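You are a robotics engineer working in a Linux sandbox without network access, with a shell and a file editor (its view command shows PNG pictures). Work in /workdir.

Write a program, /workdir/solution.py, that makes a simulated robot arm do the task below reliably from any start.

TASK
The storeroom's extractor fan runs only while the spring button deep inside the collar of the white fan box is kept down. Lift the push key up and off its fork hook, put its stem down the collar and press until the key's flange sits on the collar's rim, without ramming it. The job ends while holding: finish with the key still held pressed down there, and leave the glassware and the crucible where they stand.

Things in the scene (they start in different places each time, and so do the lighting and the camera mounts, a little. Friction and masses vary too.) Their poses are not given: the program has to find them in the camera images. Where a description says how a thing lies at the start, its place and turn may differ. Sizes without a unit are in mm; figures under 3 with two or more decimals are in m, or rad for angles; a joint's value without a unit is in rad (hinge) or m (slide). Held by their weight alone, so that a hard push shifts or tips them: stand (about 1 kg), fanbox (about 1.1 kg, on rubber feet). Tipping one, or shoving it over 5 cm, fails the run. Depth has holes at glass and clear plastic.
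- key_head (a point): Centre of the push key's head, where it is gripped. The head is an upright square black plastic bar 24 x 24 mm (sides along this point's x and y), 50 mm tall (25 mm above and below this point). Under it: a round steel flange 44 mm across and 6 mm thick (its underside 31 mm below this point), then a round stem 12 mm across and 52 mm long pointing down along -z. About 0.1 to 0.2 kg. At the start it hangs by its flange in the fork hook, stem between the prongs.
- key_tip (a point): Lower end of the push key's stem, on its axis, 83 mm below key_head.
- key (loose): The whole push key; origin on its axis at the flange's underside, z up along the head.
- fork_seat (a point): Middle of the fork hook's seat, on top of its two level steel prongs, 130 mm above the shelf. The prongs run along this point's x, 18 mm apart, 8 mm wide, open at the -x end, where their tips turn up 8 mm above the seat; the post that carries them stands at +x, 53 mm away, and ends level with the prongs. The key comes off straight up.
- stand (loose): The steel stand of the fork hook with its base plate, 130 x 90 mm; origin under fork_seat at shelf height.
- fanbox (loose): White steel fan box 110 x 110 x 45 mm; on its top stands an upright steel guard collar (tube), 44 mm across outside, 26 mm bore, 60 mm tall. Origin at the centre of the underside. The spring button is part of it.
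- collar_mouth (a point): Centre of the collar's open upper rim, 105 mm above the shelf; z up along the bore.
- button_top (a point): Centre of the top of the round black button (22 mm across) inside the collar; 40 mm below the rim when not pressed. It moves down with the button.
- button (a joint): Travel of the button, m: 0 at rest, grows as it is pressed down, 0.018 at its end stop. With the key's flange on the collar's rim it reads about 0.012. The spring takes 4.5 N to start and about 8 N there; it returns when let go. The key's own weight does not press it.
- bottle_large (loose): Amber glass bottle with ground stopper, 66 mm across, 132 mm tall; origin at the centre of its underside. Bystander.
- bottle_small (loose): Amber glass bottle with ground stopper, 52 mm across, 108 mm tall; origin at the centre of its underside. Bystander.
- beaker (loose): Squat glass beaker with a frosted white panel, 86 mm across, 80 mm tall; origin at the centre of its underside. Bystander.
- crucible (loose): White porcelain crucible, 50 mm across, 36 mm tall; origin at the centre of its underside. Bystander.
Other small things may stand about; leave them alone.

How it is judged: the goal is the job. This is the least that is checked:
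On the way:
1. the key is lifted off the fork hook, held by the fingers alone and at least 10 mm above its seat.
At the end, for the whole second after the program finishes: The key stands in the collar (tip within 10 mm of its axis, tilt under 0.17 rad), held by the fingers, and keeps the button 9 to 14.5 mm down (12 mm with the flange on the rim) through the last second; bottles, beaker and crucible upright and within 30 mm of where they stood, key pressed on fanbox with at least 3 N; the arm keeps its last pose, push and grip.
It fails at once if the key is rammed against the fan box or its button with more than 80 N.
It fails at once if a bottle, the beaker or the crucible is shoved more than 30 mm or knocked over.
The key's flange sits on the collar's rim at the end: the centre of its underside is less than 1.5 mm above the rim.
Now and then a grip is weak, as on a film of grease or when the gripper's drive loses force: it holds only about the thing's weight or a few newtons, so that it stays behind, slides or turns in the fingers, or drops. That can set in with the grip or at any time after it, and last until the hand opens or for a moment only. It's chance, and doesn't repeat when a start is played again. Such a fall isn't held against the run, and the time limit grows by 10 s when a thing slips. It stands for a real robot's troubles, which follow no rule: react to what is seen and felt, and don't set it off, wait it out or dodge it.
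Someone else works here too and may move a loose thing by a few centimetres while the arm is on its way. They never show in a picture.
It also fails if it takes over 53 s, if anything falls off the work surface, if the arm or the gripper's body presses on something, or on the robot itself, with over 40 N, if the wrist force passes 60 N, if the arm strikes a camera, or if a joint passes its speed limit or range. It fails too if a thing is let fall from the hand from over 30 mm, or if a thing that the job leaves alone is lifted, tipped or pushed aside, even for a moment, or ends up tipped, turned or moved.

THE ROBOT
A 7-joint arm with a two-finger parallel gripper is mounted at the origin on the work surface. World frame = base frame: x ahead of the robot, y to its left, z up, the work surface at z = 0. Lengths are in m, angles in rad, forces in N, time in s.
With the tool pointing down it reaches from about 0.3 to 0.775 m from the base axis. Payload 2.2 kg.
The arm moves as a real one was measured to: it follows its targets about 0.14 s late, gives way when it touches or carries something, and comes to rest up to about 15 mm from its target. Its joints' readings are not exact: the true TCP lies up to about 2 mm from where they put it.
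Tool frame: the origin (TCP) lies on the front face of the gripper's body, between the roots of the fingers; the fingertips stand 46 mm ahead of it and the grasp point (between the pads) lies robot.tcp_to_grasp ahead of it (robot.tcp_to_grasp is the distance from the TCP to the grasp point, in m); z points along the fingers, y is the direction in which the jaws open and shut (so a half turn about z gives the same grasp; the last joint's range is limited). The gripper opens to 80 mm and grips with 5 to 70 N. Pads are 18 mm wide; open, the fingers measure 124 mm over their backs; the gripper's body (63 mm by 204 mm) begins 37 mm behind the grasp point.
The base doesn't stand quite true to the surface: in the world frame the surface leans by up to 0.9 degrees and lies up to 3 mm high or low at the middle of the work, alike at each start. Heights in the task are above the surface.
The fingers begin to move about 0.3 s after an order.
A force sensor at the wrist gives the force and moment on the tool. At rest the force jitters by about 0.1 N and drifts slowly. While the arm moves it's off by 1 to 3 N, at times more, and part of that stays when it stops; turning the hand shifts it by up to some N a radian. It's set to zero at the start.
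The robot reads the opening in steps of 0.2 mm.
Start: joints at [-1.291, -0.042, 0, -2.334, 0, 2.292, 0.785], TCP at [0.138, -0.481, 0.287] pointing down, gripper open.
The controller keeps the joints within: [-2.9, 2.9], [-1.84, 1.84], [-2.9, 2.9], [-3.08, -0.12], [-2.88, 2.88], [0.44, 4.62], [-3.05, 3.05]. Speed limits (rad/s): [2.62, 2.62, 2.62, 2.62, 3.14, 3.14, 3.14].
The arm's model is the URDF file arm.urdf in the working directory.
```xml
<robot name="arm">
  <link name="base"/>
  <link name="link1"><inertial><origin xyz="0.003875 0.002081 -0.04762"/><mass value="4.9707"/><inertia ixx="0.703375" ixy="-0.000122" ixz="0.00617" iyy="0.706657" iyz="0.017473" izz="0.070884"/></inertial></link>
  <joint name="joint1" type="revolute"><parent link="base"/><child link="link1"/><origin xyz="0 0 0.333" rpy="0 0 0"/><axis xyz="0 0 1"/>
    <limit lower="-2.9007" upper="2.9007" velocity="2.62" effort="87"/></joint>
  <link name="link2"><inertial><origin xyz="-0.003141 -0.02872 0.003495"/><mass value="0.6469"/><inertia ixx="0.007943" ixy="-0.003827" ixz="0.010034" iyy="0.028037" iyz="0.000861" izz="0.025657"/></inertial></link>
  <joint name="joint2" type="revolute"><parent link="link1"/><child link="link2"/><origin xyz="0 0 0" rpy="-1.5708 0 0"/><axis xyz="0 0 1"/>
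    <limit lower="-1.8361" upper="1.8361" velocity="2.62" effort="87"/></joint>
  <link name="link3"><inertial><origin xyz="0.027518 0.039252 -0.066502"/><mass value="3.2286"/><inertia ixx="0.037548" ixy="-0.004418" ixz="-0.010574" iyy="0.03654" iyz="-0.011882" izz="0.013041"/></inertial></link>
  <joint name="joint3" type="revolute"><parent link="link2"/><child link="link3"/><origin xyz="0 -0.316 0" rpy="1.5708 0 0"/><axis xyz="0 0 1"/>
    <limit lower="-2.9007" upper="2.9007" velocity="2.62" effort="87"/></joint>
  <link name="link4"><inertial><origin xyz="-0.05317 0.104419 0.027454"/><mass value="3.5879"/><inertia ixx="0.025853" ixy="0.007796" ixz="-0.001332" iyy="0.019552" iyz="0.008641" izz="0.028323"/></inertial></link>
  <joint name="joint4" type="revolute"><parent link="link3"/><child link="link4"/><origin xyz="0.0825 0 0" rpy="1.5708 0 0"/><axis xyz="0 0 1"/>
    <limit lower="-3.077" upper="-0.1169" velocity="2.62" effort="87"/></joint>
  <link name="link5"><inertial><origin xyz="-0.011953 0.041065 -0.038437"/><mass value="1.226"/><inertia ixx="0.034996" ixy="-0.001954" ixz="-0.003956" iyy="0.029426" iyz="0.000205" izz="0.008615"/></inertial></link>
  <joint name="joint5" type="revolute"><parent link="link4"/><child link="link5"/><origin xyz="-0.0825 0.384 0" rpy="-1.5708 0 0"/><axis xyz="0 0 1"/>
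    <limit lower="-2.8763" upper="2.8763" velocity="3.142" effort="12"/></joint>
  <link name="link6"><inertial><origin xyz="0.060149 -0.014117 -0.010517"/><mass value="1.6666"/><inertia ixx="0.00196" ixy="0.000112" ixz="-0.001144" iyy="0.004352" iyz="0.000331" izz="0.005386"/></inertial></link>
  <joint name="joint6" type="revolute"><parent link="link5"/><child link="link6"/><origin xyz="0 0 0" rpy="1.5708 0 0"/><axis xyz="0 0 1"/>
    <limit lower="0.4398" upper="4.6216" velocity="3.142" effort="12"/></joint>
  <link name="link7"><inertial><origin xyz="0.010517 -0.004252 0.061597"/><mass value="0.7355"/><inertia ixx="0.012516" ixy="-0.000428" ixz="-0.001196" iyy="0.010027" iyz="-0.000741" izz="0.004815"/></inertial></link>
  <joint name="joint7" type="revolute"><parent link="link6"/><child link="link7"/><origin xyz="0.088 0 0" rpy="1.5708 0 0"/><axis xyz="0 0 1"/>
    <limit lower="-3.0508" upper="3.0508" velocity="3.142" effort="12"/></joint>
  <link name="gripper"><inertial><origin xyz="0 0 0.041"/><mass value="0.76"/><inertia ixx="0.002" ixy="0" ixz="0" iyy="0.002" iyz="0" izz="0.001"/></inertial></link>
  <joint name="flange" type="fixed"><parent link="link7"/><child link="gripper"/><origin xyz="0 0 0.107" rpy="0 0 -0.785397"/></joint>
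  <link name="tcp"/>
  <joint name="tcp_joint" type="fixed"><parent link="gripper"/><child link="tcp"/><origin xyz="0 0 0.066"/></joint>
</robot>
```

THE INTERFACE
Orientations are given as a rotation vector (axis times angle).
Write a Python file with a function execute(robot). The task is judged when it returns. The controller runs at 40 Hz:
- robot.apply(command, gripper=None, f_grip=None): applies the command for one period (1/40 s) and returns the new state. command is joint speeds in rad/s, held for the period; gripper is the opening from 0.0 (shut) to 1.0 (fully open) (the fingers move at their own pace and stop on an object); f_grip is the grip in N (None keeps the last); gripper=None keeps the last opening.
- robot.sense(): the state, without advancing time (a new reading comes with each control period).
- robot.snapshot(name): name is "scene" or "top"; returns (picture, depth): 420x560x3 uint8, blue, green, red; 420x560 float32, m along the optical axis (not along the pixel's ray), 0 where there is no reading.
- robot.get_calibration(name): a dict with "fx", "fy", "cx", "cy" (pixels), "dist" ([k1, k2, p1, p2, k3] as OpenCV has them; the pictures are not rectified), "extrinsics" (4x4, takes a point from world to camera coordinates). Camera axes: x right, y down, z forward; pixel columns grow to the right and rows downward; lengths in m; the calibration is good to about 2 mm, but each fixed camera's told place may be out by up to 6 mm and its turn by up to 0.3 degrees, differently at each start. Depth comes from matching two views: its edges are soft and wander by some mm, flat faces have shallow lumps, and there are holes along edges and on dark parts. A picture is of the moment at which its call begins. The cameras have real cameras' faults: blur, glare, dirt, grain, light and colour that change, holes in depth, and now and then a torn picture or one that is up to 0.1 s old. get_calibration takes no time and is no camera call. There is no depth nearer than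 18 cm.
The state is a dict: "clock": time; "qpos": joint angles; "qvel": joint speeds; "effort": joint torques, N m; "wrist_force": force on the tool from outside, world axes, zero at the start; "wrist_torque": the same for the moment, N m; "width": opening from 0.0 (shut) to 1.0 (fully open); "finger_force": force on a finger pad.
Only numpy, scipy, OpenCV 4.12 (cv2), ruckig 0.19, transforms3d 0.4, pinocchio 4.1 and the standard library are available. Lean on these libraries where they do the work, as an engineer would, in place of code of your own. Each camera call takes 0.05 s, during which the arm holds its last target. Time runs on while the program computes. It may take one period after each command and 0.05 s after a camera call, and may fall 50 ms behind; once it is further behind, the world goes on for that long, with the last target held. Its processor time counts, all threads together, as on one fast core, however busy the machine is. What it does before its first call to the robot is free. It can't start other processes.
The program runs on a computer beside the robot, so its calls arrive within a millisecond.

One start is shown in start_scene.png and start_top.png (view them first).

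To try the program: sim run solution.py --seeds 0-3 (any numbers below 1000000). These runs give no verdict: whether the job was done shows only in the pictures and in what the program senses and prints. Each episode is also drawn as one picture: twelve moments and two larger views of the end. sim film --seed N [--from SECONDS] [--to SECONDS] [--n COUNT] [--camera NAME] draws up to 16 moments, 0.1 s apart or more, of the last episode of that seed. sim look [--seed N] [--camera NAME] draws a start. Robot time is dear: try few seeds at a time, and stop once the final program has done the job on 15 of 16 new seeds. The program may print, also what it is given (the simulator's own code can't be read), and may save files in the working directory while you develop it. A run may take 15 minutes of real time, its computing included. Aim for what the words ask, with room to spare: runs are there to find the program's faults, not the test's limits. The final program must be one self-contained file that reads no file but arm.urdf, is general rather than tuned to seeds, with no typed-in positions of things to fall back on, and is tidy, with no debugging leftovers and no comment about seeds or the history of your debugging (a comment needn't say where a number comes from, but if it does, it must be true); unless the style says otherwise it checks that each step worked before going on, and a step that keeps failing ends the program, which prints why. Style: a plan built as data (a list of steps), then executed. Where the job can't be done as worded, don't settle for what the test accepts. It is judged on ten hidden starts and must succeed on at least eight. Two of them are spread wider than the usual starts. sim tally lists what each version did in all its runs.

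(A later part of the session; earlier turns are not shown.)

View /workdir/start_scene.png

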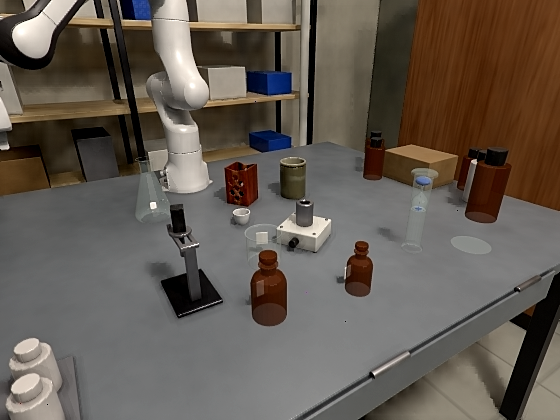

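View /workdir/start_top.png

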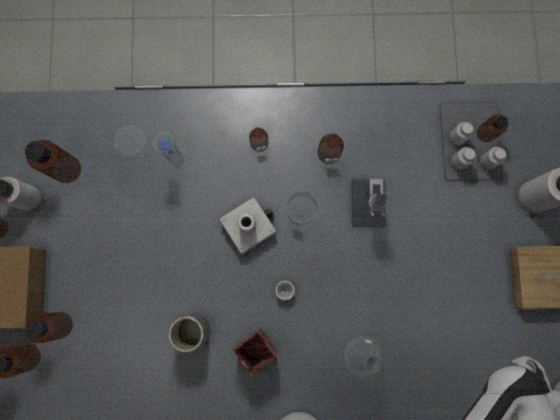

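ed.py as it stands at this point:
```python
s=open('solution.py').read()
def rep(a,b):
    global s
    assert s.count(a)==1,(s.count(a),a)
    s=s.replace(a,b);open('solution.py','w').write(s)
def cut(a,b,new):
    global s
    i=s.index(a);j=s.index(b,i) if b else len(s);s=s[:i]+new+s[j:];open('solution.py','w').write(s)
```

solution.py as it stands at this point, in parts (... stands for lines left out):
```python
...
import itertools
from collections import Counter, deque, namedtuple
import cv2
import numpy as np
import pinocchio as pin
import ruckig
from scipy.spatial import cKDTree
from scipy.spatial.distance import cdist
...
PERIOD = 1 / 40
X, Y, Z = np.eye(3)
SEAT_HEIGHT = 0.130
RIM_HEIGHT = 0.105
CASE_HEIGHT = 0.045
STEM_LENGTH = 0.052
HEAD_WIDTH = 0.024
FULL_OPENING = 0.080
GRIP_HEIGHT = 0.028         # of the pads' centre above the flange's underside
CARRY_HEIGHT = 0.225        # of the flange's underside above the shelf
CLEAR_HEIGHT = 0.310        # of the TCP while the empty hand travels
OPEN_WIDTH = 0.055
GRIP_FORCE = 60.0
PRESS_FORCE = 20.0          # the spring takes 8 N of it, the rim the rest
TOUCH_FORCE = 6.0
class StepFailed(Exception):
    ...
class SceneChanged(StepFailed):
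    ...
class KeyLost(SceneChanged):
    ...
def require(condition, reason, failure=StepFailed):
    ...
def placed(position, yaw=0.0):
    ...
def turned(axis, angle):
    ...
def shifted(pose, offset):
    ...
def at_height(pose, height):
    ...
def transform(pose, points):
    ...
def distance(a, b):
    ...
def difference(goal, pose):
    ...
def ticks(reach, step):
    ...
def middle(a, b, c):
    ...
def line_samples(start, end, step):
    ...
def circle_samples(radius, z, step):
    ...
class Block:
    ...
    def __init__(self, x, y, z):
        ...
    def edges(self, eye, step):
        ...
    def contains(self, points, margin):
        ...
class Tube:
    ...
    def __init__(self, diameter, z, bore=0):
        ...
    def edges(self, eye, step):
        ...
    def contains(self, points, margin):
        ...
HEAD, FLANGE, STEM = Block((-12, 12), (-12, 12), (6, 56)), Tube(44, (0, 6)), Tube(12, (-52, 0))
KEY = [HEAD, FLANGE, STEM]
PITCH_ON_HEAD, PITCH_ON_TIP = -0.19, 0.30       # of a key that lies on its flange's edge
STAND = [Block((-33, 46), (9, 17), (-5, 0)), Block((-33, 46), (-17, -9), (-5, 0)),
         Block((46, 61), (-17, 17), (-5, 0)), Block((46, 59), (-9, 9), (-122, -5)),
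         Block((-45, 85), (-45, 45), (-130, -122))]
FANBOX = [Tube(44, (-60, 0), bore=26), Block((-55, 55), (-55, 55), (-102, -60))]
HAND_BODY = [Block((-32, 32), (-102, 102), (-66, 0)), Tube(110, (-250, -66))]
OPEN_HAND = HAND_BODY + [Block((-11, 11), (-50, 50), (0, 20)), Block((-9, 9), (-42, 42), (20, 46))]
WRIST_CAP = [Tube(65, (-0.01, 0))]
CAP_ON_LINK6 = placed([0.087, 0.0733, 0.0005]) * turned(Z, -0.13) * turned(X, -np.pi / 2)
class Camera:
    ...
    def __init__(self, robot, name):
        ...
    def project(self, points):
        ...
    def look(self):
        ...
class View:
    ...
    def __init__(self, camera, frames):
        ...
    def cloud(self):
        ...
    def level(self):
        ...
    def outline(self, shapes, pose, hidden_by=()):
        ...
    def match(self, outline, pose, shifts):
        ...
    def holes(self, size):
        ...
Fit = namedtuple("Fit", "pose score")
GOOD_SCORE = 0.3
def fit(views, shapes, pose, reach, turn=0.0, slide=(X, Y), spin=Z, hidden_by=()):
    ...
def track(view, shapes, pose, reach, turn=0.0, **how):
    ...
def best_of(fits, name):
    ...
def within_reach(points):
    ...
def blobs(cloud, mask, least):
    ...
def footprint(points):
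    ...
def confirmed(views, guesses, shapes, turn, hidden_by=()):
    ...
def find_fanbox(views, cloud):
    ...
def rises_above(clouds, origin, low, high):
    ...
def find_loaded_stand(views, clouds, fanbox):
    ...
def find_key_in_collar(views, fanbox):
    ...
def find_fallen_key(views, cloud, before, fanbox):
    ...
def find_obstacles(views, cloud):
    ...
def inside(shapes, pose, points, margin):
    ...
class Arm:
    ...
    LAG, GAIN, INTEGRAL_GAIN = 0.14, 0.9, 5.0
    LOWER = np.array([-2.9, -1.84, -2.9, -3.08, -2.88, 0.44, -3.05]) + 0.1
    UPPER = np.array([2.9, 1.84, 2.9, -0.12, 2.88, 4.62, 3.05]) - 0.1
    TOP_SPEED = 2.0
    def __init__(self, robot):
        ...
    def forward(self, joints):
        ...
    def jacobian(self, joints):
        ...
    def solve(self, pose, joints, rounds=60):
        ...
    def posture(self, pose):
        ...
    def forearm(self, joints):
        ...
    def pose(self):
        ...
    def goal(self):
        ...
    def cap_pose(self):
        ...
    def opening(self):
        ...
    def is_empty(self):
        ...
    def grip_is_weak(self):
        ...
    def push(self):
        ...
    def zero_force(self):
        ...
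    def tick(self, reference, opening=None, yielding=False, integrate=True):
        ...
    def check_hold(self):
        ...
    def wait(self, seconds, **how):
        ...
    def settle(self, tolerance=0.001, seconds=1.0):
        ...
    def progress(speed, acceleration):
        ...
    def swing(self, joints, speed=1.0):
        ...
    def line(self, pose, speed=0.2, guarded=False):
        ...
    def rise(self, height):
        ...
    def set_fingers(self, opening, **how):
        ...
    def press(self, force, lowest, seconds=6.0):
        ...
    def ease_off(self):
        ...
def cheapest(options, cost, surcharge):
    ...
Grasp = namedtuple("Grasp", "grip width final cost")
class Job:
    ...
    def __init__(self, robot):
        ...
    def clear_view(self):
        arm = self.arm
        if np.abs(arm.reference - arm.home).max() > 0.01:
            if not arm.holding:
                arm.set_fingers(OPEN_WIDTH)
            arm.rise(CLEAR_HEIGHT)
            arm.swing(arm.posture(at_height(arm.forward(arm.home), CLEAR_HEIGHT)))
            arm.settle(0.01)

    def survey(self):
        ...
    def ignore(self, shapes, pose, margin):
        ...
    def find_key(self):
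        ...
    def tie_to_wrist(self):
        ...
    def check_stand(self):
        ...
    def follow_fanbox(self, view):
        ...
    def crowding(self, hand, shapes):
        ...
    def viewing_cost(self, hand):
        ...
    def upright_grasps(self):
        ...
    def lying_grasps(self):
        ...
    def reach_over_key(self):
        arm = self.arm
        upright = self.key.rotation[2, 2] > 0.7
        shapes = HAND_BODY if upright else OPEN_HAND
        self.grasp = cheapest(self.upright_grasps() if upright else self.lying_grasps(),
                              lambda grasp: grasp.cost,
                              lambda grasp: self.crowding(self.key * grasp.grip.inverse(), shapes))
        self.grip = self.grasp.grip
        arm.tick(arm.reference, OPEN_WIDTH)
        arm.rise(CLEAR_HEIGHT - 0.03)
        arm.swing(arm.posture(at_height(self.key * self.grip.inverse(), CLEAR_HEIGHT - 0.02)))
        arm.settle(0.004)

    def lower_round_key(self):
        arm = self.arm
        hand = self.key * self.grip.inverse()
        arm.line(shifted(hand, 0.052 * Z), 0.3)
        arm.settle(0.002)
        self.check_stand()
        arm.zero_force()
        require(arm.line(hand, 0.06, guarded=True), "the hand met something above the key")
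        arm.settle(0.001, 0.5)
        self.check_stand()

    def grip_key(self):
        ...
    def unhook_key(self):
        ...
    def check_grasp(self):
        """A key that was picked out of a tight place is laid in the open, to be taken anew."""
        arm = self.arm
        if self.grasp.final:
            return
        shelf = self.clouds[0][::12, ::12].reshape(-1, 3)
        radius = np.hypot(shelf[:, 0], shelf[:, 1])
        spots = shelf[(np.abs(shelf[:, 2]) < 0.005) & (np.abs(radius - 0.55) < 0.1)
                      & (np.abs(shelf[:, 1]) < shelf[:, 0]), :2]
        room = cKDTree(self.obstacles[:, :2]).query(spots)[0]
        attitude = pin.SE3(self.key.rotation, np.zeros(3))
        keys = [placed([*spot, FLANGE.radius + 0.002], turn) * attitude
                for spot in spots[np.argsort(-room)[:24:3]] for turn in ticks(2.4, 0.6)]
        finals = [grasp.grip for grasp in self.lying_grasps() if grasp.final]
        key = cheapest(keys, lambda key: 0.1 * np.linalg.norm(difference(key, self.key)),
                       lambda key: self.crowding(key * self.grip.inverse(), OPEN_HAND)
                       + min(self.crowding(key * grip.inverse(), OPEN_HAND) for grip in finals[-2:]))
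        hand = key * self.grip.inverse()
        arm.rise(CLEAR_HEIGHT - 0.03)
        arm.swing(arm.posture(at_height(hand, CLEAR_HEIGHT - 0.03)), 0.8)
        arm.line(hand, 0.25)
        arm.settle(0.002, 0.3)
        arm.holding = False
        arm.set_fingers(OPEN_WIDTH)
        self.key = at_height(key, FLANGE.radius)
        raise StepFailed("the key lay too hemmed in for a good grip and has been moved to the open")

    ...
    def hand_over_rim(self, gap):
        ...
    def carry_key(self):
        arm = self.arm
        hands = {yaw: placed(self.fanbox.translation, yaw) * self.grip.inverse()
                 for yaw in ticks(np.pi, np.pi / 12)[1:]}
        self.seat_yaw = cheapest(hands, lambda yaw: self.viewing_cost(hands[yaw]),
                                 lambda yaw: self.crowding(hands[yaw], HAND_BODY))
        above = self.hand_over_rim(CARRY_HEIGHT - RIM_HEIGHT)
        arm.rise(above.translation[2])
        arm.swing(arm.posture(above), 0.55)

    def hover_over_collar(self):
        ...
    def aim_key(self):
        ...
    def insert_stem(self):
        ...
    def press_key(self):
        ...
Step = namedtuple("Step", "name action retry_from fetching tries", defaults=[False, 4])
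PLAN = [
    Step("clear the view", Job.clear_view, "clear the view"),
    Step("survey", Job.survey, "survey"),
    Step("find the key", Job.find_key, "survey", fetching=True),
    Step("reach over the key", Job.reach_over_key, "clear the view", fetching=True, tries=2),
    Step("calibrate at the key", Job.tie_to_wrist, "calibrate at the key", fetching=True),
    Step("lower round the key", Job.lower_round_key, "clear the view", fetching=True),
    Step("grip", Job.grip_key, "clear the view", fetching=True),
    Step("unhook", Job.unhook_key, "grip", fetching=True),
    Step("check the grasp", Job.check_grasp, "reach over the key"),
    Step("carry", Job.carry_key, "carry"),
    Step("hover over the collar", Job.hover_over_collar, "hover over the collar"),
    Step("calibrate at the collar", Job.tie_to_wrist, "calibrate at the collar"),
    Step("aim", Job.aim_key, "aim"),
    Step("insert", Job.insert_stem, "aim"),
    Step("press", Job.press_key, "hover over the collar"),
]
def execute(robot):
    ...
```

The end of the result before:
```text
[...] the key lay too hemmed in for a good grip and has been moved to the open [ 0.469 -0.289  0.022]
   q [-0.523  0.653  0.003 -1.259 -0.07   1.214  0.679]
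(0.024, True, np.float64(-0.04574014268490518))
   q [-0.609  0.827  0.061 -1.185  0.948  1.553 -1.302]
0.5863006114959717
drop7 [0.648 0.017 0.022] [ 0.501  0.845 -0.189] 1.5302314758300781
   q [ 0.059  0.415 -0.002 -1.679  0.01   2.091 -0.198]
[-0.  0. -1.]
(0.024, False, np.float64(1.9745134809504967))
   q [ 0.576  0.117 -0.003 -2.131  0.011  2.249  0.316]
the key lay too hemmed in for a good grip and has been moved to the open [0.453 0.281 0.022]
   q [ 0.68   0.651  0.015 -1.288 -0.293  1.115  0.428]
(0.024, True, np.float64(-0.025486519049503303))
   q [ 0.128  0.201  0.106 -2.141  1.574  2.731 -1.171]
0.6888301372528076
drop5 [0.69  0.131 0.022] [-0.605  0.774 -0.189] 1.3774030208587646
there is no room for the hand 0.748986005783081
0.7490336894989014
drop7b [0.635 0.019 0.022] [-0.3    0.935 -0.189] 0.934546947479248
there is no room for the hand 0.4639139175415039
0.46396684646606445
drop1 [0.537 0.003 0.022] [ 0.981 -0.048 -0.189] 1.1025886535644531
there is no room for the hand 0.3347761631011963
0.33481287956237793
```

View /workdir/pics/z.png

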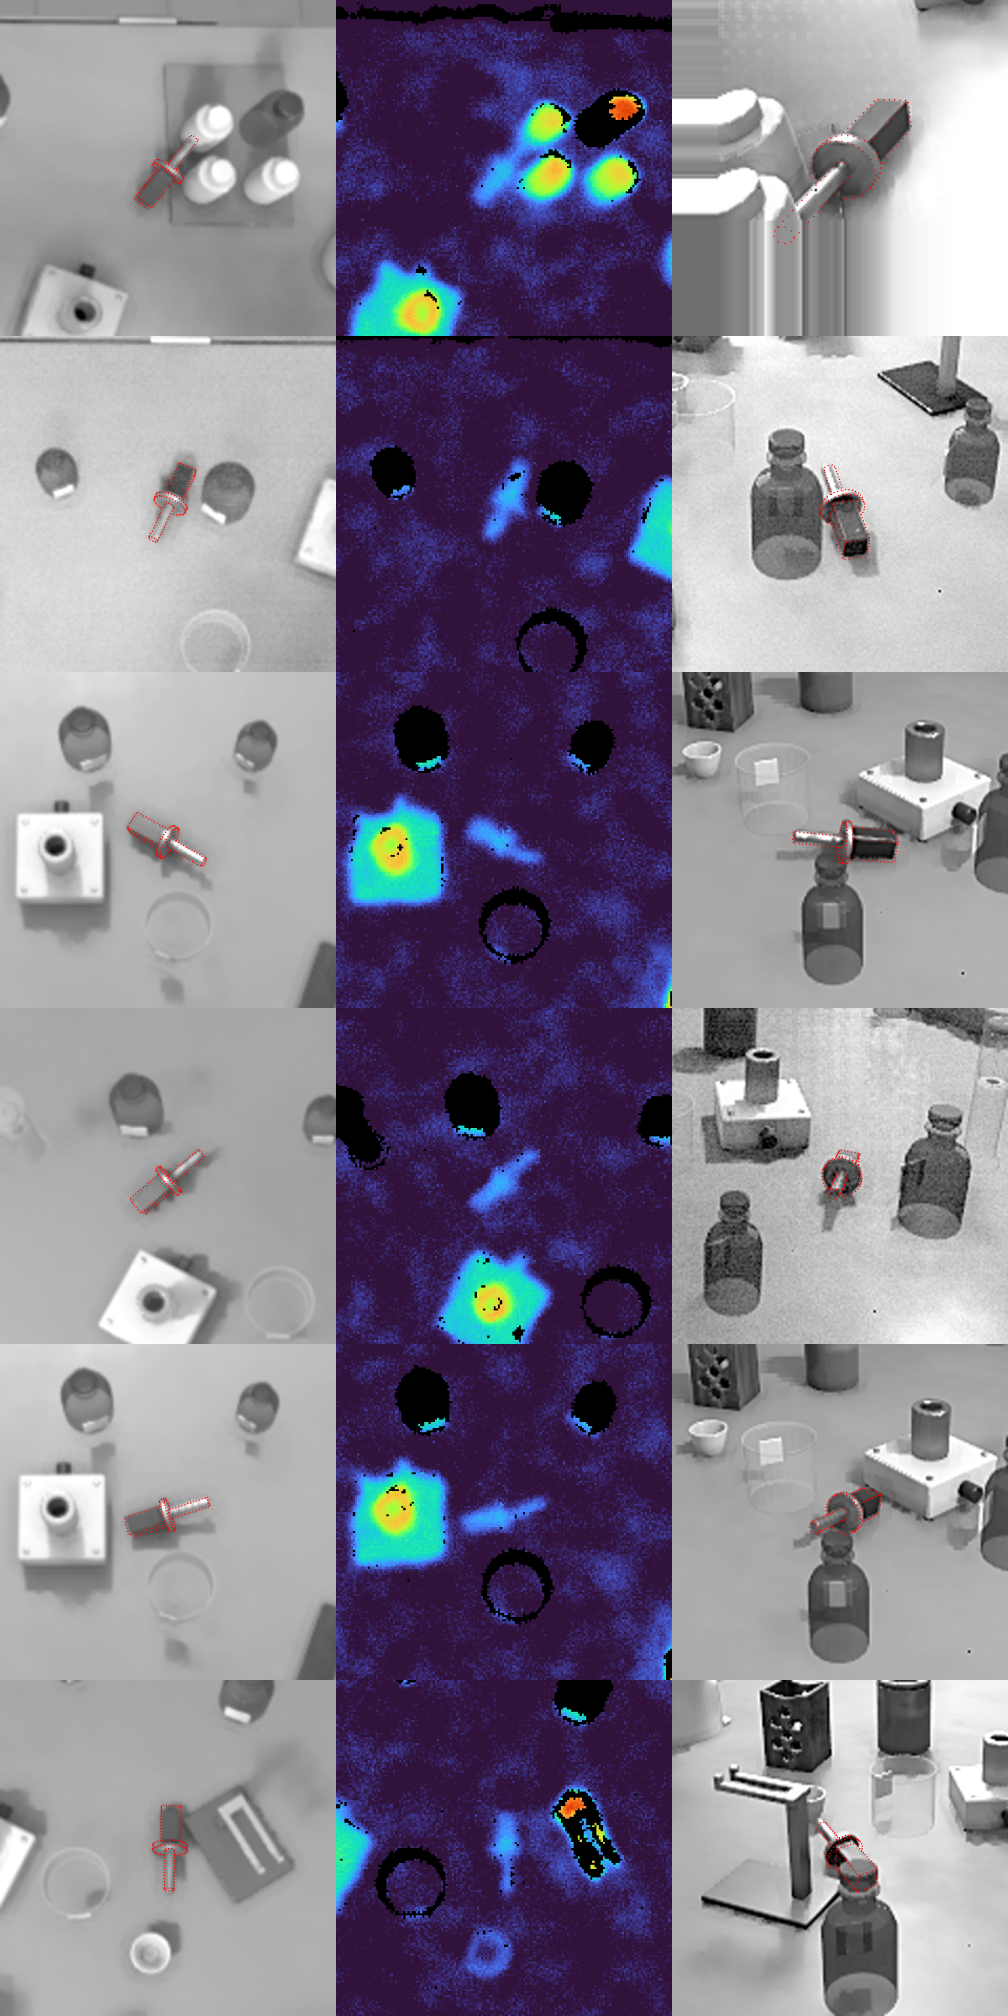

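```bash
cd /workdir; F='calibrate at|hover over| fit |  box'
t(){ (cat solution.py wrap.py x_drop.py; echo "$1") > dev.py; sim run dev.py --seeds $2 | grep -v -E "$F" | cut -c1-170; }
t "WHEN='carry';DELAY=1.4;MODE='drop'" 6;t "WHEN='carry';DELAY=1.3;MODE='drop'" 8
```

```text
seed 6: ran (23.57 s, 3.77 s of it while the program computed)
  peaks (forces smoothed over 0.04 s; joint_speed as a share of its limit): {'wrist_N': 3.31, 'joint_speed': 0.47}
  printed:
        0.1 clear the view           p [ 138.1 -480.6  287.1] e [0. 0. 0.] F [-0.1 -0.   0.1] w 80.0 ff 0
        0.7 survey                   p [ 137.7 -479.1  283. ] e [0. 0. 0.] F [ 0.  -0.   0.1] w 80.0 ff 0
        1.0 find the key             p [ 137.7 -479.1  283. ] e [0. 0. 0.] F [-0.1  0.1  0. ] w 80.0 ff 0
        4.1 reach over the key       p [541.1 291.1 290.2] e [ 0.6 -1.5  0.2] F [-4.7 -3.5 -0.1] w 54.9 ff 0
        7.7 lower round the key      p [541.4 293.1 194.1] e [ 0.9  0.5 -1.3] F [-4.5 -3.8  0.1] w 54.9 ff 0
        8.4 grip                     p [541.5 293.3 195.3] e [ 1.   0.7 -0.1] F [-4.5 -3.6  0.2] w 23.4 ff 60
        9.7 unhook                   p [537.6 292.3 220.7] e [-2.9 -0.2  0.3] F [-4.8 -3.6 -1.1] w 23.4 ff 60
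        9.7 check the grasp          p [537.6 292.3 220.7] e [-2.9 -0.2  0.3] F [-4.8 -3.6 -1.1] w 23.4 ff 60
    INJECT at 11.1417
    13.1 s, carry: the key slipped out of the fingers
       16.7 clear the view           p [ 143.  -473.6  311.1] e [4.9 6.9 1.1] F [ 0.2 -0.1  0. ] w 54.9 ff 0
       17.3 survey                   p [ 143.  -473.6  311.1] e [4.9 6.9 1.1] F [-0.2  0.3 -0. ] w 54.9 ff 0
       18.0 find the key             p [ 143.  -473.6  311.1] e [4.9 6.9 1.1] F [-0.1  0.2 -0. ] w 54.9 ff 0
    18.2 s, reach over the key: there is no room for the hand
       19.1 clear the view           p [ 139.2 -480.6  309.5] e [ 1.1 -0.1 -0.5] F [-0.2  0.6 -0.1] w 54.9 ff 0
       19.8 survey                   p [ 139.2 -480.6  309.5] e [ 1.1 -0.1 -0.5] F [0.1 0.1 0.3] w 54.9 ff 0
       20.7 find the key             p [ 139.2 -480.6  309.5] e [ 1.1 -0.1 -0.5] F [-0.   0.2  0.2] w 54.9 ff 0
    20.9 s, reach over the key: there is no room for the hand
    Stopping: 'reach over the key' failed 2 times.
    END 169_6188 t=20.9 push 1s later [ 5.   4.3 -0.3] w 54.9 ff 0 flange-rim by kinematics [-541.6 -259.7  139.4]
seed 6 drawn, picture: /workdir/pics/film_37_6.png
1 run
seed 8: stopped at 53.00 s: out of time (53.0 s, 1.58 s of it while the program computed)
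  peaks (forces smoothed over 0.04 s; joint_speed as a share of its limit): {'wrist_N': 3.4, 'joint_speed': 0.4}; upsets: ['fanbox was moved 16 mm at 32.0 s']
  printed:
        0.0 clear the view           p [ 138.1 -480.6  287.1] e [0. 0. 0.] F [0. 0. 0.] w 80.0 ff 0
        0.6 survey                   p [ 137.4 -479.   285.6] e [0. 0. 0.] F [-0.  -0.   0.2] w 80.0 ff 0
        0.8 find the key             p [ 137.4 -479.   285.6] e [0. 0. 0.] F [ 0.   0.1 -0.1] w 80.0 ff 0
        3.9 reach over the key       p [501.  296.2 290.1] e [ 0.6 -1.1  0.1] F [ 5.5  0.4 -0.3] w 54.9 ff 0
        7.4 lower round the key      p [501.2 297.8 193.8] e [ 0.7  0.4 -1.6] F [ 5.   0.2 -0.2] w 54.9 ff 0
        8.2 grip                     p [501.4 298.  195.3] e [ 1.   0.7 -0.1] F [ 5.1 -0.1 -0.8] w 23.6 ff 60
        9.6 unhook                   p [499.1 296.9 221.8] e [-1.3 -0.4  1.4] F [ 5.   0.6 -1.4] w 23.6 ff 60
        9.6 check the grasp          p [499.1 296.9 221.8] e [-1.3 -0.4  1.4] F [ 5.   0.6 -1.4] w 23.6 ff 60
    INJECT at 10.9083
    13.8 s, carry: the key slipped out of the fingers
       17.5 clear the view           p [ 143.4 -478.8  310. ] e [5.3 1.7 0. ] F [ 0.1  0.  -0. ] w 54.9 ff 0
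       18.1 survey                   p [ 143.4 -478.8  310. ] e [5.3 1.7 0. ] F [ 0.1  0.2 -0.3] w 54.9 ff 0
       18.3 find the key             p [ 143.4 -478.8  310. ] e [5.3 1.7 0. ] F [ 0.1  0.2 -0.1] w 54.9 ff 0
       21.2 reach over the key       p [528.3 181.2 290.1] e [ 0.4 -1.4  0.1] F [ 0.3  0.1 -0.1] w 54.9 ff 0
       25.0 lower round the key      p [531.  183.8  64. ] e [ 3.2  1.2 -2.1] F [ 0.2  0.7 -0.2] w 54.9 ff 0
       25.9 grip                     p [528.1 182.7  66. ] e [ 0.2  0.1 -0.1] F [-0.5  0.2  0.1] w 10.7 ff 60
       27.6 unhook                   p [527.1 182.4  90.8] e [-0.7 -0.2 -0.3] F [-0.3  0.3 -1.3] w 10.7 ff 60
    33.9 s, check the grasp: the key lay too hemmed in for a good grip and has been moved to the open
       37.3 reach over the key       p [ 544.9 -351.2  288.7] e [ 2.6 -0.9 -1.3] F [ 0.1 -0.1 -2.2] w 54.9 ff 0
       40.9 lower round the key      p [ 544.7 -351.8   46.1] e [ 2.4 -1.5 -1.2] F [-0.  -0.4 -2.4] w 54.9 ff 0
       41.7 grip                     p [ 542.6 -350.1   47.6] e [0.2 0.2 0.3] F [ 0.  -0.1 -2.1] w 23.4 ff 60
       43.6 unhook                   p [ 541.8 -350.3   71.8] e [-0.5 -0.  -0.5] F [-0.   0.1 -3.9] w 23.4 ff 60
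       43.6 check the grasp          p [ 541.8 -350.3   71.8] e [-0.5 -0.  -0.5] F [-0.   0.1 -3.9] w 23.4 ff 60
       49.9 carry                    p [ 447.8 -133.4  271.8] e [-1.   0.3  0.6] F [5.9 2.  0.2] w 23.4 ff 60
    The fan box has been moved by 16 mm.
seed 8 drawn, picture: /workdir/pics/film_38_8.png
1 run
```

```bash
cd /workdir; python3 - <<'E'
from ed import *
rep("arm.swing(arm.posture(above), 0.55)","arm.swing(arm.posture(above), 0.7)")
rep('''0.052 * Z), 0.3)
        arm.settle(0.002)''','''0.052 * Z), 0.3)
        arm.settle(0.002, 0.5)''')
rep("arm.line(hand, 0.06, guarded=True)","arm.line(hand, 0.07, guarded=True)")
rep("CLEAR_HEIGHT - 0.03)), 0.8)","CLEAR_HEIGHT - 0.03)))")
rep('''            if not arm.holding:
                arm.set_fingers(OPEN_WIDTH)
''','''            if arm.is_empty:
                arm.tick(arm.reference, OPEN_WIDTH)
            elif not arm.holding:
                arm.set_fingers(OPEN_WIDTH)
''')
rep('''        arm.settle(0.004)

''','''        arm.settle(0.004, 0.6)

''')
E
cat > x_open.py <<'E'
def HOOK(name,job):
    if name!='unhook' or 'done' in CTX:return
    CTX['done']=1;a=job.arm;a.rise(.29)
    if WHERE=='collar':
        job.carry_key();a.line(shifted(job.hand_over_rim(.035),.004*X));a.settle()
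    else:
        p=placed([.43,.3*np.sign(a.goal.translation[1])*-1,.29],.5)*turned(X,np.pi);a.swing(a.posture(p));a.line(at_height(p,.14)*turned(Y,.5))
    a.set_fingers(.07);raise KeyLost('INJECTED')
E
F='calibrate at|hover over| fit |  box'
t(){ (cat solution.py wrap.py x_open.py; echo "$1") > dev.py; sim run dev.py --seeds $2 | grep -v -E "$F" | cut -c1-170; }
t "WHERE='open'" 0; t "WHERE='collar'" 5
```

```text
seed 0: ran (42.27 s, 2.19 s of it while the program computed)
  peaks (forces smoothed over 0.04 s; joint_speed as a share of its limit): {'wrist_N': 16.96, 'joint_speed': 0.51}
  printed:
        0.0 clear the view           p [ 138.1 -480.6  287.1] e [0. 0. 0.] F [0. 0. 0.] w 80.0 ff 0
        0.7 survey                   p [ 136.7 -477.9  280.7] e [0. 0. 0.] F [-0.1 -0.1 -0. ] w 80.0 ff 0
        1.0 find the key             p [ 136.7 -477.9  280.7] e [0. 0. 0.] F [0. 0. 0.] w 80.0 ff 0
        3.8 reach over the key       p [556.2 131.8 290.1] e [ 0.2 -1.6  0.1] F [-4.7 -9.8 -0.1] w 54.9 ff 0
        7.2 lower round the key      p [556.7 133.5 193.9] e [ 0.8  0.1 -1.5] F [-5.2 -9.7  0.2] w 54.9 ff 0
        7.9 grip                     p [557.  133.7 195.4] e [ 1.1  0.3 -0. ] F [-4.9 -9.8  0.1] w 23.4 ff 60
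        9.2 unhook                   p [553.  133.4 220.7] e [-2.9  0.1  0.3] F [-5.2 -9.9 -1.7] w 23.4 ff 60
    14.4 s, unhook: INJECTED
       18.6 clear the view           p [ 140.9 -480.2  310.6] e [2.8 0.3 0.6] F [0.  0.2 0.4] w 54.9 ff 0
       19.6 survey                   p [ 140.9 -480.2  310.6] e [2.8 0.3 0.6] F [-0.  -0.1  0.2] w 54.9 ff 0
       20.0 find the key             p [ 140.9 -480.2  310.6] e [2.8 0.3 0.6] F [-0.2 -0.   0. ] w 54.9 ff 0
       22.3 reach over the key       p [ 393.7 -309.7  290.4] e [-1.7 -1.1  0.4] F [-4.8 -4.1 -3.7] w 54.9 ff 0
       26.0 lower round the key      p [ 396.4 -309.9   40.8] e [ 1.1 -1.4 -1.9] F [-4.9 -4.3 -3.5] w 54.9 ff 0
       26.8 grip                     p [ 395.5 -308.8   42.6] e [ 0.2 -0.3 -0.1] F [-4.8 -4.9 -4. ] w 23.6 ff 59
       28.5 unhook                   p [ 394.7 -308.    67.5] e [-0.6  0.6 -0.2] F [-5.2 -4.3 -5.4] w 23.6 ff 59
       28.5 check the grasp          p [ 394.7 -308.    67.5] e [-0.6  0.6 -0.2] F [-5.2 -4.3 -5.4] w 23.6 ff 59
       32.9 carry                    p [681.  -28.6 276.5] e [ 1.4 -3.2 -0.1] F [-5.4 -7.4  2.9] w 23.6 ff 59
       35.5 aim                      p [684.1 -19.6 216.9] e [ 0.9 -0.2 -0.4] F [-5.3 -8.   2.8] w 23.6 ff 59
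       36.9 insert                   p [682.7 -19.6 180.9] e [-0.3 -0.1 -2.1] F [-5.1 -7.1  2.1] w 23.6 ff 59
    Holding the key down with 18 N, -0.1 mm from the height at which the cameras put the rim.
       39.6 press                    p [682.8 -19.3 154.9] e [-0.1  0.2 36. ] F [-6.1 -5.6 21.2] w 23.6 ff 58
    END 318_6151 t=39.6 push 1s later [-0.8  2.2 18.3] w 23.6 ff 58 flange-rim by kinematics [-0.1  0.2 -0.1]
seed 0 drawn, picture: /workdir/pics/film_39_0.png
1 run
seed 5: stopped at 63.00 s: out of time (63.0 s, 1.48 s of it while the program computed)
  peaks (forces smoothed over 0.04 s; joint_speed as a share of its limit): {'wrist_N': 17.69, 'joint_speed': 0.47}
  printed:
        0.0 clear the view           p [ 138.1 -480.6  287.1] e [0. 0. 0.] F [0. 0. 0.] w 80.0 ff 0
        0.6 survey                   p [ 136.9 -478.7  283.7] e [0. 0. 0.] F [ 0.2 -0.1 -0.1] w 80.0 ff 0
        1.1 find the key             p [ 136.9 -478.7  283.7] e [0. 0. 0.] F [-0.   0.1  0. ] w 80.0 ff 0
        3.2 reach over the key       p [ 400.6 -252.9  290.5] e [-2.4 -1.9  0.5] F [ 0.4 -4.6  0.2] w 54.9 ff 0
        6.8 lower round the key      p [ 403.4 -251.5  194.6] e [ 0.4 -0.5 -0.8] F [ 0.3 -4.4 -0.1] w 54.9 ff 0
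        7.6 grip                     p [ 403.4 -251.5  194.6] e [ 0.5 -0.5 -0.8] F [ 0.5 -4.5 -0.3] w 23.4 ff 60
        8.8 unhook                   p [ 400.9 -249.7  220.9] e [-2.1  1.3  0.4] F [ 0.7 -4.6 -0.8] w 23.4 ff 60
    14.7 s, unhook: INJECTED
       19.0 clear the view           p [ 143.5 -477.3  310.2] e [5.4 3.3 0.2] F [ 0.3  0.2 -0.1] w 54.9 ff 0
       19.5 survey                   p [ 143.5 -477.3  310.2] e [5.4 3.3 0.2] F [ 0.2 -0.3 -0. ] w 54.9 ff 0
       19.8 find the key             p [ 143.5 -477.3  310.2] e [5.4 3.3 0.2] F [ 0.  -0.2  0. ] w 54.9 ff 0
       22.6 reach over the key       p [527.4 141.6 290.1] e [ 0.3 -1.6  0.1] F [-0.6 -4.  -0. ] w 54.9 ff 0
       25.8 lower round the key      p [528.1 144.2 183. ] e [1.  1.  0.6] F [-0.5 -4.2 -0. ] w 54.9 ff 0
       26.6 grip                     p [527.5 144.  182.5] e [0.3 0.8 0.2] F [-0.9 -4.2  1.4] w 23.9 ff 58
       27.9 unhook                   p [525.4 142.8 207.3] e [-1.7 -0.5 -0. ] F [-0.7 -4.3 -1.4] w 23.9 ff 12
       27.9 check the grasp          p [525.4 142.8 207.3] e [-1.7 -0.5 -0. ] F [-0.7 -4.3 -1.4] w 23.9 ff 12
       29.8 carry                    p [522.4 149.3 288.5] e [ 0.7  2.1 -1.9] F [-1.5 -4.  -1.7] w 23.3 ff 60
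    40.8 s, aim: the key or the fan box keeps shifting
       41.0 aim                      p [509.6 160.2 252.7] e [ 0.5  0.4 -0.3] F [-0.6 -3.9 -0.9] w 23.3 ff 60
    42.0 s, insert: the stem met the rim
    50.7 s, aim: the key or the fan box keeps shifting
       57.0 aim                      p [510.8 157.6 253.2] e [-0.9  0.4 -0.1] F [-0.7 -3.9 -1.2] w 23.3 ff 60
       59.8 insert                   p [518.3 151.  216.9] e [ 0.4 -0.  -1.9] F [-1.2 -3.8 -1.4] w 23.3 ff 60
seed 5 drawn, picture: /workdir/pics/film_40_5.png
1 run
```

```bash
cd /workdir; ls -lt pics | head -5; sim film --seed 5 --from 27 --to 42 --n 12 --camera scene
```

```text
total 89404
-rw-r--r-- 1 agent agent 2009107 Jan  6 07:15 film_40_5.png
-rw-r--r-- 1 agent agent 1995951 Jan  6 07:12 film_39_0.png
-rw-r--r-- 1 agent agent 3329698 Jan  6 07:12 fits_318_6151.png
-rw-r--r-- 1 agent agent 2045530 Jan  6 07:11 film_38_8.png
picture: /workdir/pics/part_0_5.png
```

View /workdir/pics/part_0_5.png

View /workdir/pics/film_39_0.png

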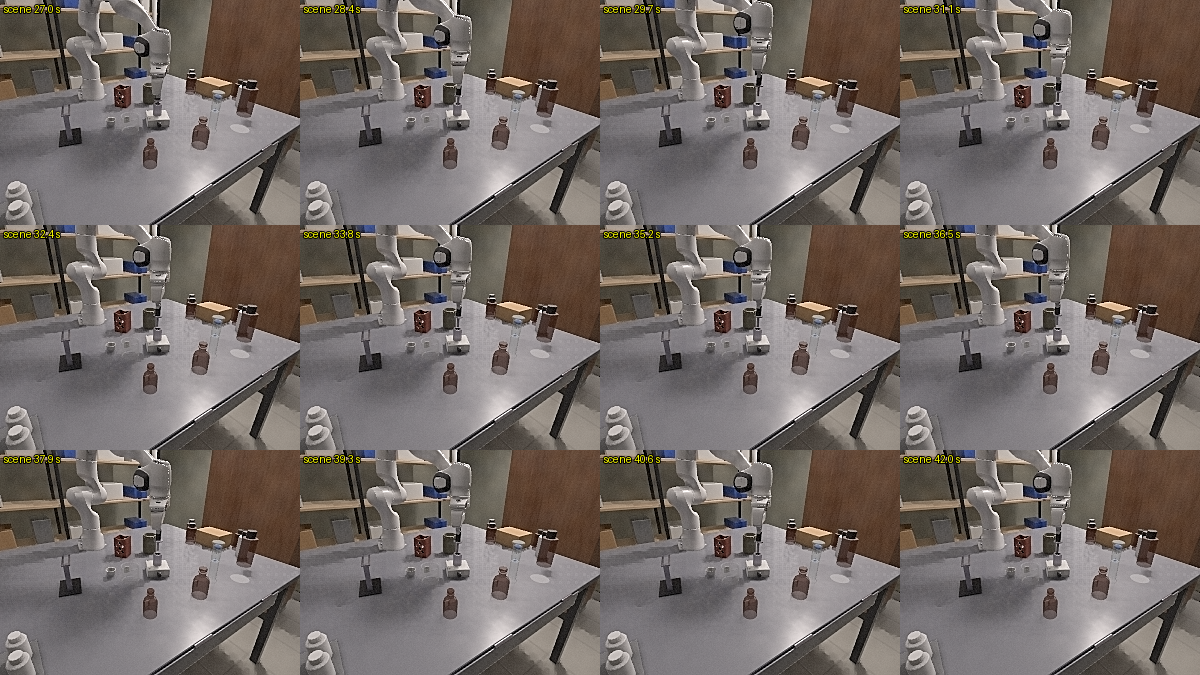

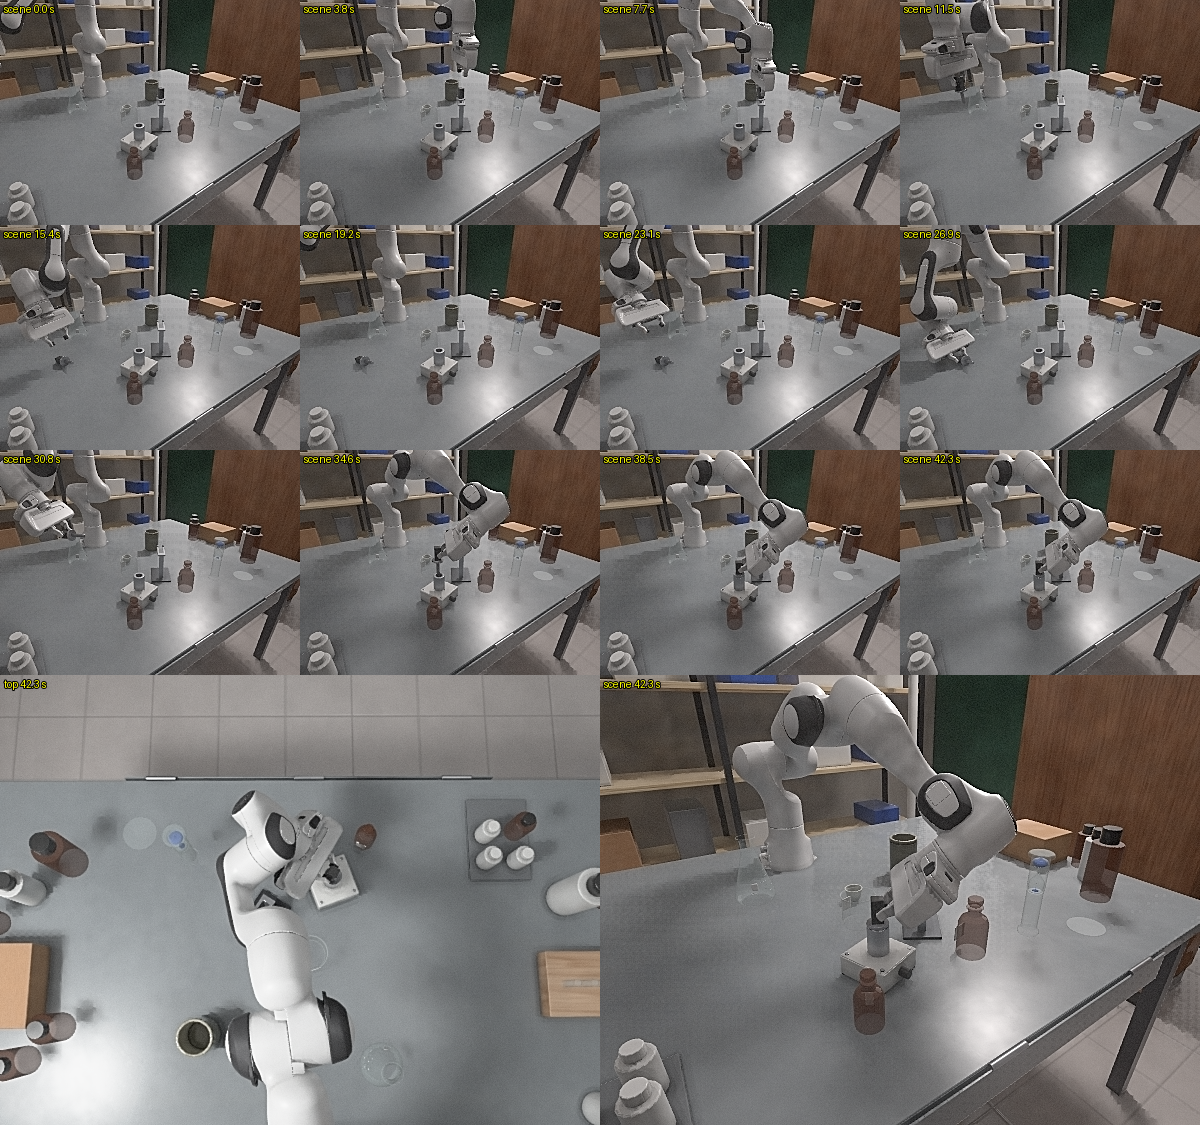

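```bash
cd /workdir; cat > x_slide.py <<'E'
_tr=track;AIM=[]
def track(view,shapes,pose,*a,**k):
    if shapes==[FLANGE] and CTX['step']=='unhook':return Fit(pose,1)
    if STEM in shapes and CTX['step']=='aim' and len(AIM)<8:
        j=CTX['job'];AIM.append((view.grey.astype(np.uint8),view.depth,view.camera.pose.homogeneous,j.arm.pose.homogeneous,CTX['true'].homogeneous,j.grasp.grip.homogeneous,j.fanbox.homogeneous,j.arm.robot.get_calibration('scene')))
        pickle.dump(AIM,open('data/aim_%d.pkl'%round(j.arm.robot.get_calibration('top')['extrinsics'][0,3]*1e4),'wb'))
    return _tr(view,shapes,pose,*a,**k)
def HOOK(name,job):
    a=job.arm
    if name=='lower round the key':
        p=placed(.0374*Z);a.line(shifted(a.goal*p*turned(Y,TILT)*p.inverse(),UP*Z));a.settle();CTX['true']=a.pose.inverse()*job.key*turned(Z,0)
        k=min((job.key*turned(Z,n*np.pi/2) for n in range(4)),key=lambda k:np.linalg.norm(difference(k,a.pose*job.grip)));CTX['true']=a.pose.inverse()*k
E
t(){ (cat solution.py wrap.py x_slide.py; echo "$1") > dev.py; sim run dev.py --seeds $2 | sed -n '1,2p;/hover over/,$p' | cut -c1-170; }
t "UP=.022;TILT=0" 5;  t "UP=.012;TILT=.2" 8
```

```text
seed 5: ran (52.25 s, 2.92 s of it while the program computed)
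  peaks (forces smoothed over 0.04 s; joint_speed as a share of its limit): {'wrist_N': 17.71, 'joint_speed': 0.47}
       29.4 hover over the collar    p [522.2 147.5 261.8] e [ 1.1  0.2 -0.6] F [-1.2 -4.  -1.4] w 23.8 ff 58
          fit top n=1 score 1.03 d [ 1.  -2.3  0. ] local [ 0.4 -2.5  0. ] rot [-0.  0.  0.]
       29.6 calibrate at the collar  p [523.2 145.2 261.8] e [ 1.1  0.2 -0.6] F [-0.6 -4.  -0.9] w 23.8 ff 58
          fit scene n=2 score 0.83 d [-0.2 -0.1  0. ] local [-0.2  0.2  0. ] rot [ 0.  0. -0.]
          fit scene n=2 score 0.82 d [-0.2 -0.3  0. ] local [-0.3 -0.   0. ] rot [ 0.  0. -0.]
          fit scene n=2 score 0.34 d [ 2.  -2.   1.5] local [ 2.8 -0.   1.5] rot [-0.  -5.3  0. ]
          fit scene n=2 score 0.67 d [  3.3  -3.3 -19.4] local [  4.7   0.  -19.4] rot [-0.   1.5  0. ]
          fit scene n=2 score 0.81 d [-0.2 -0.1  0. ] local [-0.2  0.2  0. ] rot [ 0.  0. -0.]
          fit scene n=2 score 0.81 d [ 0.1 -0.5  0. ] local [-0.3 -0.3  0. ] rot [ 0.  0. -0.]
          fit scene n=2 score 0.70 d [ 1.9 -1.9 -0.2] local [ 2.7 -0.  -0.2] rot [-0.   0.8  0. ]
          fit scene n=2 score 0.70 d [ 2.3 -2.4  0. ] local [ 3.3 -0.  -0. ] rot [-0.   0.8  0. ]
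          fit scene n=2 score 0.83 d [ 0.1 -0.2  0. ] local [-0.2 -0.2  0. ] rot [ 0.  0. -0.]
          fit scene n=2 score 0.82 d [-0.3  0.2  0. ] local [0.  0.3 0. ] rot [ 0.  0. -0.]
          fit scene n=2 score 0.63 d [ 0.6 -0.6  1.2] local [ 0.8 -0.   1.2] rot [-0.   0.8  0. ]
          fit scene n=2 score 0.72 d [-1.7  1.7 -3.9] local [-2.4 -0.  -3.9] rot [ -0.  -16.8   0. ]
          fit scene n=2 score 0.82 d [ 0.1 -0.2  0. ] local [-0.2 -0.2  0. ] rot [ 0.  0. -0.]
          fit scene n=2 score 0.82 d [ 0.1 -0.5  0. ] local [-0.3 -0.3  0. ] rot [ 0.  0. -0.]
          fit scene n=2 score 0.71 d [-3.3  3.4  5.2] local [-4.7  0.   5.2] rot [-0.   7.6  0. ]
          fit scene n=2 score 0.76 d [ 1.9 -1.8  5.8] local [ 2.6 -0.   5.8] rot [-0. 16.  0.]
          fit scene n=2 score 0.82 d [ 0.1 -0.2  0. ] local [-0.2 -0.2  0. ] rot [ 0.  0. -0.]
          fit scene n=2 score 0.82 d [ 0.1 -0.5  0. ] local [-0.3 -0.3  0. ] rot [ 0.  0. -0.]
          fit scene n=2 score 0.70 d [ 3.5 -3.5  1.3] local [ 5.  -0.   1.3] rot [-0.   6.9  0. ]
          fit scene n=2 score 0.75 d [ 10.5 -10.5   4.3] local [14.9 -0.   4.3] rot [-0.   8.4  0. ]
          fit scene n=2 score 0.81 d [ 0.1 -0.2  0. ] local [-0.2 -0.2  0. ] rot [ 0.  0. -0.]
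          fit scene n=2 score 0.81 d [ 0.3 -0.2  0. ] local [-0.  -0.3  0. ] rot [ 0.  0. -0.]
          fit scene n=2 score 0.69 d [ 3.6 -3.5  1. ] local [5. 0. 1.] rot [-0.   2.3  0. ]
          fit scene n=2 score 0.69 d [ 3.8 -3.8  1. ] local [5.3 0.  1. ] rot [-0.   2.3  0. ]
    38.5 s, aim: the key or the fan box keeps shifting
          fit scene n=2 score 0.79 d [ 0.1 -0.2  0. ] local [-0.2 -0.2  0. ] rot [ 0.  0. -0.]
          fit scene n=2 score 0.79 d [ 0.1 -0.5  0. ] local [-0.3 -0.3  0. ] rot [ 0.  0. -0.]
          fit scene n=2 score 0.73 d [-0.6  0.6 -3.3] local [-0.8  0.  -3.3] rot [-0.  -6.9  0. ]
          fit scene n=2 score 0.73 d [ 0.2 -0.2 -3. ] local [ 0.3 -0.  -3. ] rot [-0.  -6.1  0. ]
          fit scene n=2 score 0.83 d [-0.2 -0.1  0. ] local [-0.2  0.2  0. ] rot [ 0.  0. -0.]
          fit scene n=2 score 0.83 d [-0.3  0.2  0. ] local [0.  0.3 0. ] rot [ 0.  0. -0.]
          fit scene n=2 score 0.74 d [-1.4  1.4  1.5] local [-2.   0.   1.5] rot [-0.  0.  0.]
          fit scene n=2 score 0.73 d [-2.6  2.6  1. ] local [-3.7  0.   1. ] rot [-0.   0.8  0. ]
       40.8 aim                      p [520.6 148.2 254.9] e [0.1 0.2 0.2] F [-0.3 -4.3 -1.1] w 23.8 ff 58
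    42.0 s, insert: the stem met the rim
          fit scene n=2 score 0.81 d [-0.2 -0.1  0. ] local [-0.2  0.2  0. ] rot [ 0.  0. -0.]
          fit scene n=2 score 0.81 d [-0.5 -0.1  0. ] local [-0.3  0.3  0. ] rot [ 0.  0. -0.]
          fit scene n=2 score 0.73 d [-0.  -0.   0.5] local [-0.  -0.   0.5] rot [-0.   2.3  0. ]
          fit scene n=2 score 0.73 d [ 0.2 -0.2  0.7] local [ 0.3 -0.   0.7] rot [-0.   2.3  0. ]
          fit scene n=2 score 0.82 d [ 0.5 -0.5  0. ] local [-0.2 -0.7  0. ] rot [ 0.  0. -0.]
          fit scene n=2 score 0.82 d [ 0.4 -0.6  0. ] local [-0.3 -0.7  0. ] rot [ 0.  0. -0.]
          fit scene n=2 score 0.78 d [ 0. -0. -1.] local [ 0.  0. -1.] rot [-0.   3.1  0. ]
          fit scene n=2 score 0.79 d [ 2.1 -2.1 -0. ] local [ 3. -0. -0.] rot [-0.   3.1  0. ]
          fit scene n=2 score 0.82 d [-0.  -0.4  0. ] local [-0.3 -0.2  0. ] rot [ 0.  0. -0.]
          fit scene n=2 score 0.82 d [ 0.3 -0.2  0. ] local [-0.  -0.3  0. ] rot [ 0.  0. -0.]
          fit scene n=2 score 0.68 d [ 0.2 -0.2 -0.5] local [ 0.3 -0.  -0.5] rot [-0.   0.8  0. ]
          fit scene n=2 score 0.68 d [-0.2  0.2 -0.7] local [-0.3 -0.  -0.7] rot [-0.   0.8  0. ]
       44.5 aim                      p [514.8 152.  254.7] e [-1.6 -0.1  1.2] F [-0.9 -4.1 -1.1] w 23.8 ff 58
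       47.0 insert                   p [520.1 148.9 216.1] e [ 0.5  0.  -1.9] F [-0.9 -4.1 -1.2] w 23.8 ff 58
    Holding the key down with 18 N, +3.6 mm from the height at which the cameras put the rim.
       49.5 press                    p [520.4 149.7 193.5] e [ 0.9  0.8 31. ] F [-4.7 -5.4 17.1] w 23.8 ff 58
    END 391_6046 t=49.5 push 1s later [-4.3 -1.6 18.3] w 23.8 ff 58 flange-rim by kinematics [ 5.8 -3.2  3.7]
seed 5 drawn, picture: /workdir/pics/film_41_5.png
1 run
seed 8: ran (29.45 s, 1.45 s of it while the program computed)
  peaks (forces smoothed over 0.04 s; joint_speed as a share of its limit): {'wrist_N': 17.02, 'joint_speed': 0.39}; upsets: ['fanbox was moved 16 mm at 17.8 s']
       15.6 hover over the collar    p [ 468.7 -103.8  261.3] e [ 2.2 -0.4 -1.1] F [ 6.9  5.  -1.5] w 23.4 ff 60
          fit top n=1 score 0.92 d [-0.7  1.3  0. ] local [-0.9  1.2 -0.1] rot [-0.  0. -0.]
       15.7 calibrate at the collar  p [ 468.  -102.5  261.3] e [ 2.2 -0.4 -1.1] F [ 7.2  4.5 -1.6] w 23.4 ff 60
          fit scene n=2 score 0.62 d [-0.   0.2  0. ] local [0.  0.2 0. ] rot [ 0.  0. -0.]
          fit scene n=2 score 0.62 d [0. 0. 0.] local [0. 0. 0.] rot [ 0.  0. -0.]
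          fit scene n=2 score 0.41 d [ 1.2  2.  -4.6] local [ 2.3  0.  -4.6] rot [ 0.   9.9 -0. ]
          fit scene n=2 score 0.67 d [-4.2 -7.2 -9.1] local [-8.3 -0.  -9.1] rot [ 0.  12.2 -0. ]
          fit scene n=2 score 0.63 d [-0.4  0.1  0. ] local [-0.3  0.2  0. ] rot [ 0.  0. -0.]
          fit scene n=2 score 0.63 d [-0.4  0.3  0. ] local [-0.3  0.3  0. ] rot [ 0.  0. -0.]
          fit scene n=2 score 0.64 d [-0.3 -0.6  0.7] local [-0.7 -0.   0.7] rot [ 0.  0. -0.]
          fit scene n=2 score 0.64 d [-0.2 -0.3  1.3] local [-0.3  0.   1.3] rot [ 0.   0.8 -0. ]
       17.4 aim                      p [ 462.1 -110.5  243.5] e [-0.5 -0.5 -0.1] F [ 6.8  4.3 -0.9] w 23.4 ff 60
    18.6 s, insert: the stem met the rim
          fit scene n=2 score 0.27 d [4.1 5.7 0. ] local [5. 5. 0.] rot [ 0.  0. -0.]
          fit scene n=2 score 0.60 d [ 9.1 12.6  0. ] local [11. 11.  0.] rot [ 0.  0. -0.]
          fit scene n=2 score 0.60 d [ 8.7 12.9  0. ] local [10.7 11.3  0. ] rot [ 0.   0.  -0.8]
    The fan box has been moved by 16 mm.
          fit scene n=2 score 0.64 d [ 0.4  0.7 -0.2] local [ 0.8  0.  -0.2] rot [ 0.   1.5 -0. ]
          fit scene n=2 score 0.64 d [0.5 0.9 0. ] local [ 1. -0. -0.] rot [ 0.   1.5 -0. ]
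          fit scene n=2 score 0.62 d [0. 0. 0.] local [0. 0. 0.] rot [0. 0. 0.]
          fit scene n=2 score 0.62 d [0. 0. 0.] local [0. 0. 0.] rot [0. 0. 0.]
          fit scene n=2 score 0.63 d [-0.8 -1.3  0.7] local [-1.5 -0.   0.7] rot [ 0.  -2.3 -0. ]
          fit scene n=2 score 0.63 d [-0.7 -1.1  0.7] local [-1.3  0.   0.7] rot [ 0.  -2.3 -0. ]
          fit scene n=2 score 0.62 d [-0.2  0.1  0. ] local [-0.2  0.2  0. ] rot [0. 0. 0.]
          fit scene n=2 score 0.62 d [0. 0. 0.] local [0. 0. 0.] rot [0. 0. 0.]
          fit scene n=2 score 0.62 d [0.8 1.4 0.2] local [1.7 0.  0.2] rot [ 0.   2.3 -0. ]
          fit scene n=2 score 0.62 d [0.8 1.5 0.4] local [ 1.7 -0.   0.3] rot [ 0.   2.3 -0. ]
          fit scene n=2 score 0.60 d [-0.2  0.1  0. ] local [-0.2  0.2  0. ] rot [0. 0. 0.]
          fit scene n=2 score 0.60 d [0. 0. 0.] local [0. 0. 0.] rot [0. 0. 0.]
          fit scene n=2 score 0.68 d [-0.4 -0.7  0.2] local [-0.8  0.   0.2] rot [ 0.  -0.8 -0. ]
          fit scene n=2 score 0.68 d [-0.3 -0.6  0.3] local [-0.7 -0.   0.3] rot [ 0.  -0.8 -0. ]
       23.1 aim                      p [471.  -99.6 240.9] e [ 0.8 -0.5 -1.1] F [ 6.5  4.2 -0.8] w 23.4 ff 60
       24.5 insert                   p [470.6 -97.4 203.3] e [-0.5  0.1 -2.6] F [ 6.6  4.3 -1.4] w 23.4 ff 60
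    Holding the key down with 18 N, +3.0 mm from the height at which the cameras put the rim.
       26.8 press                    p [473.3 -97.6 181. ] e [ 2.2 -0.1 28.1] F [ 2.9  4.5 17.2] w 23.4 ff 60
    END 43_6136 t=26.8 push 1s later [-3.9  0.2 18.1] w 23.4 ff 60 flange-rim by kinematics [3.  0.1 3.1]
seed 8 drawn, picture: /workdir/pics/film_42_8.png
1 run
```

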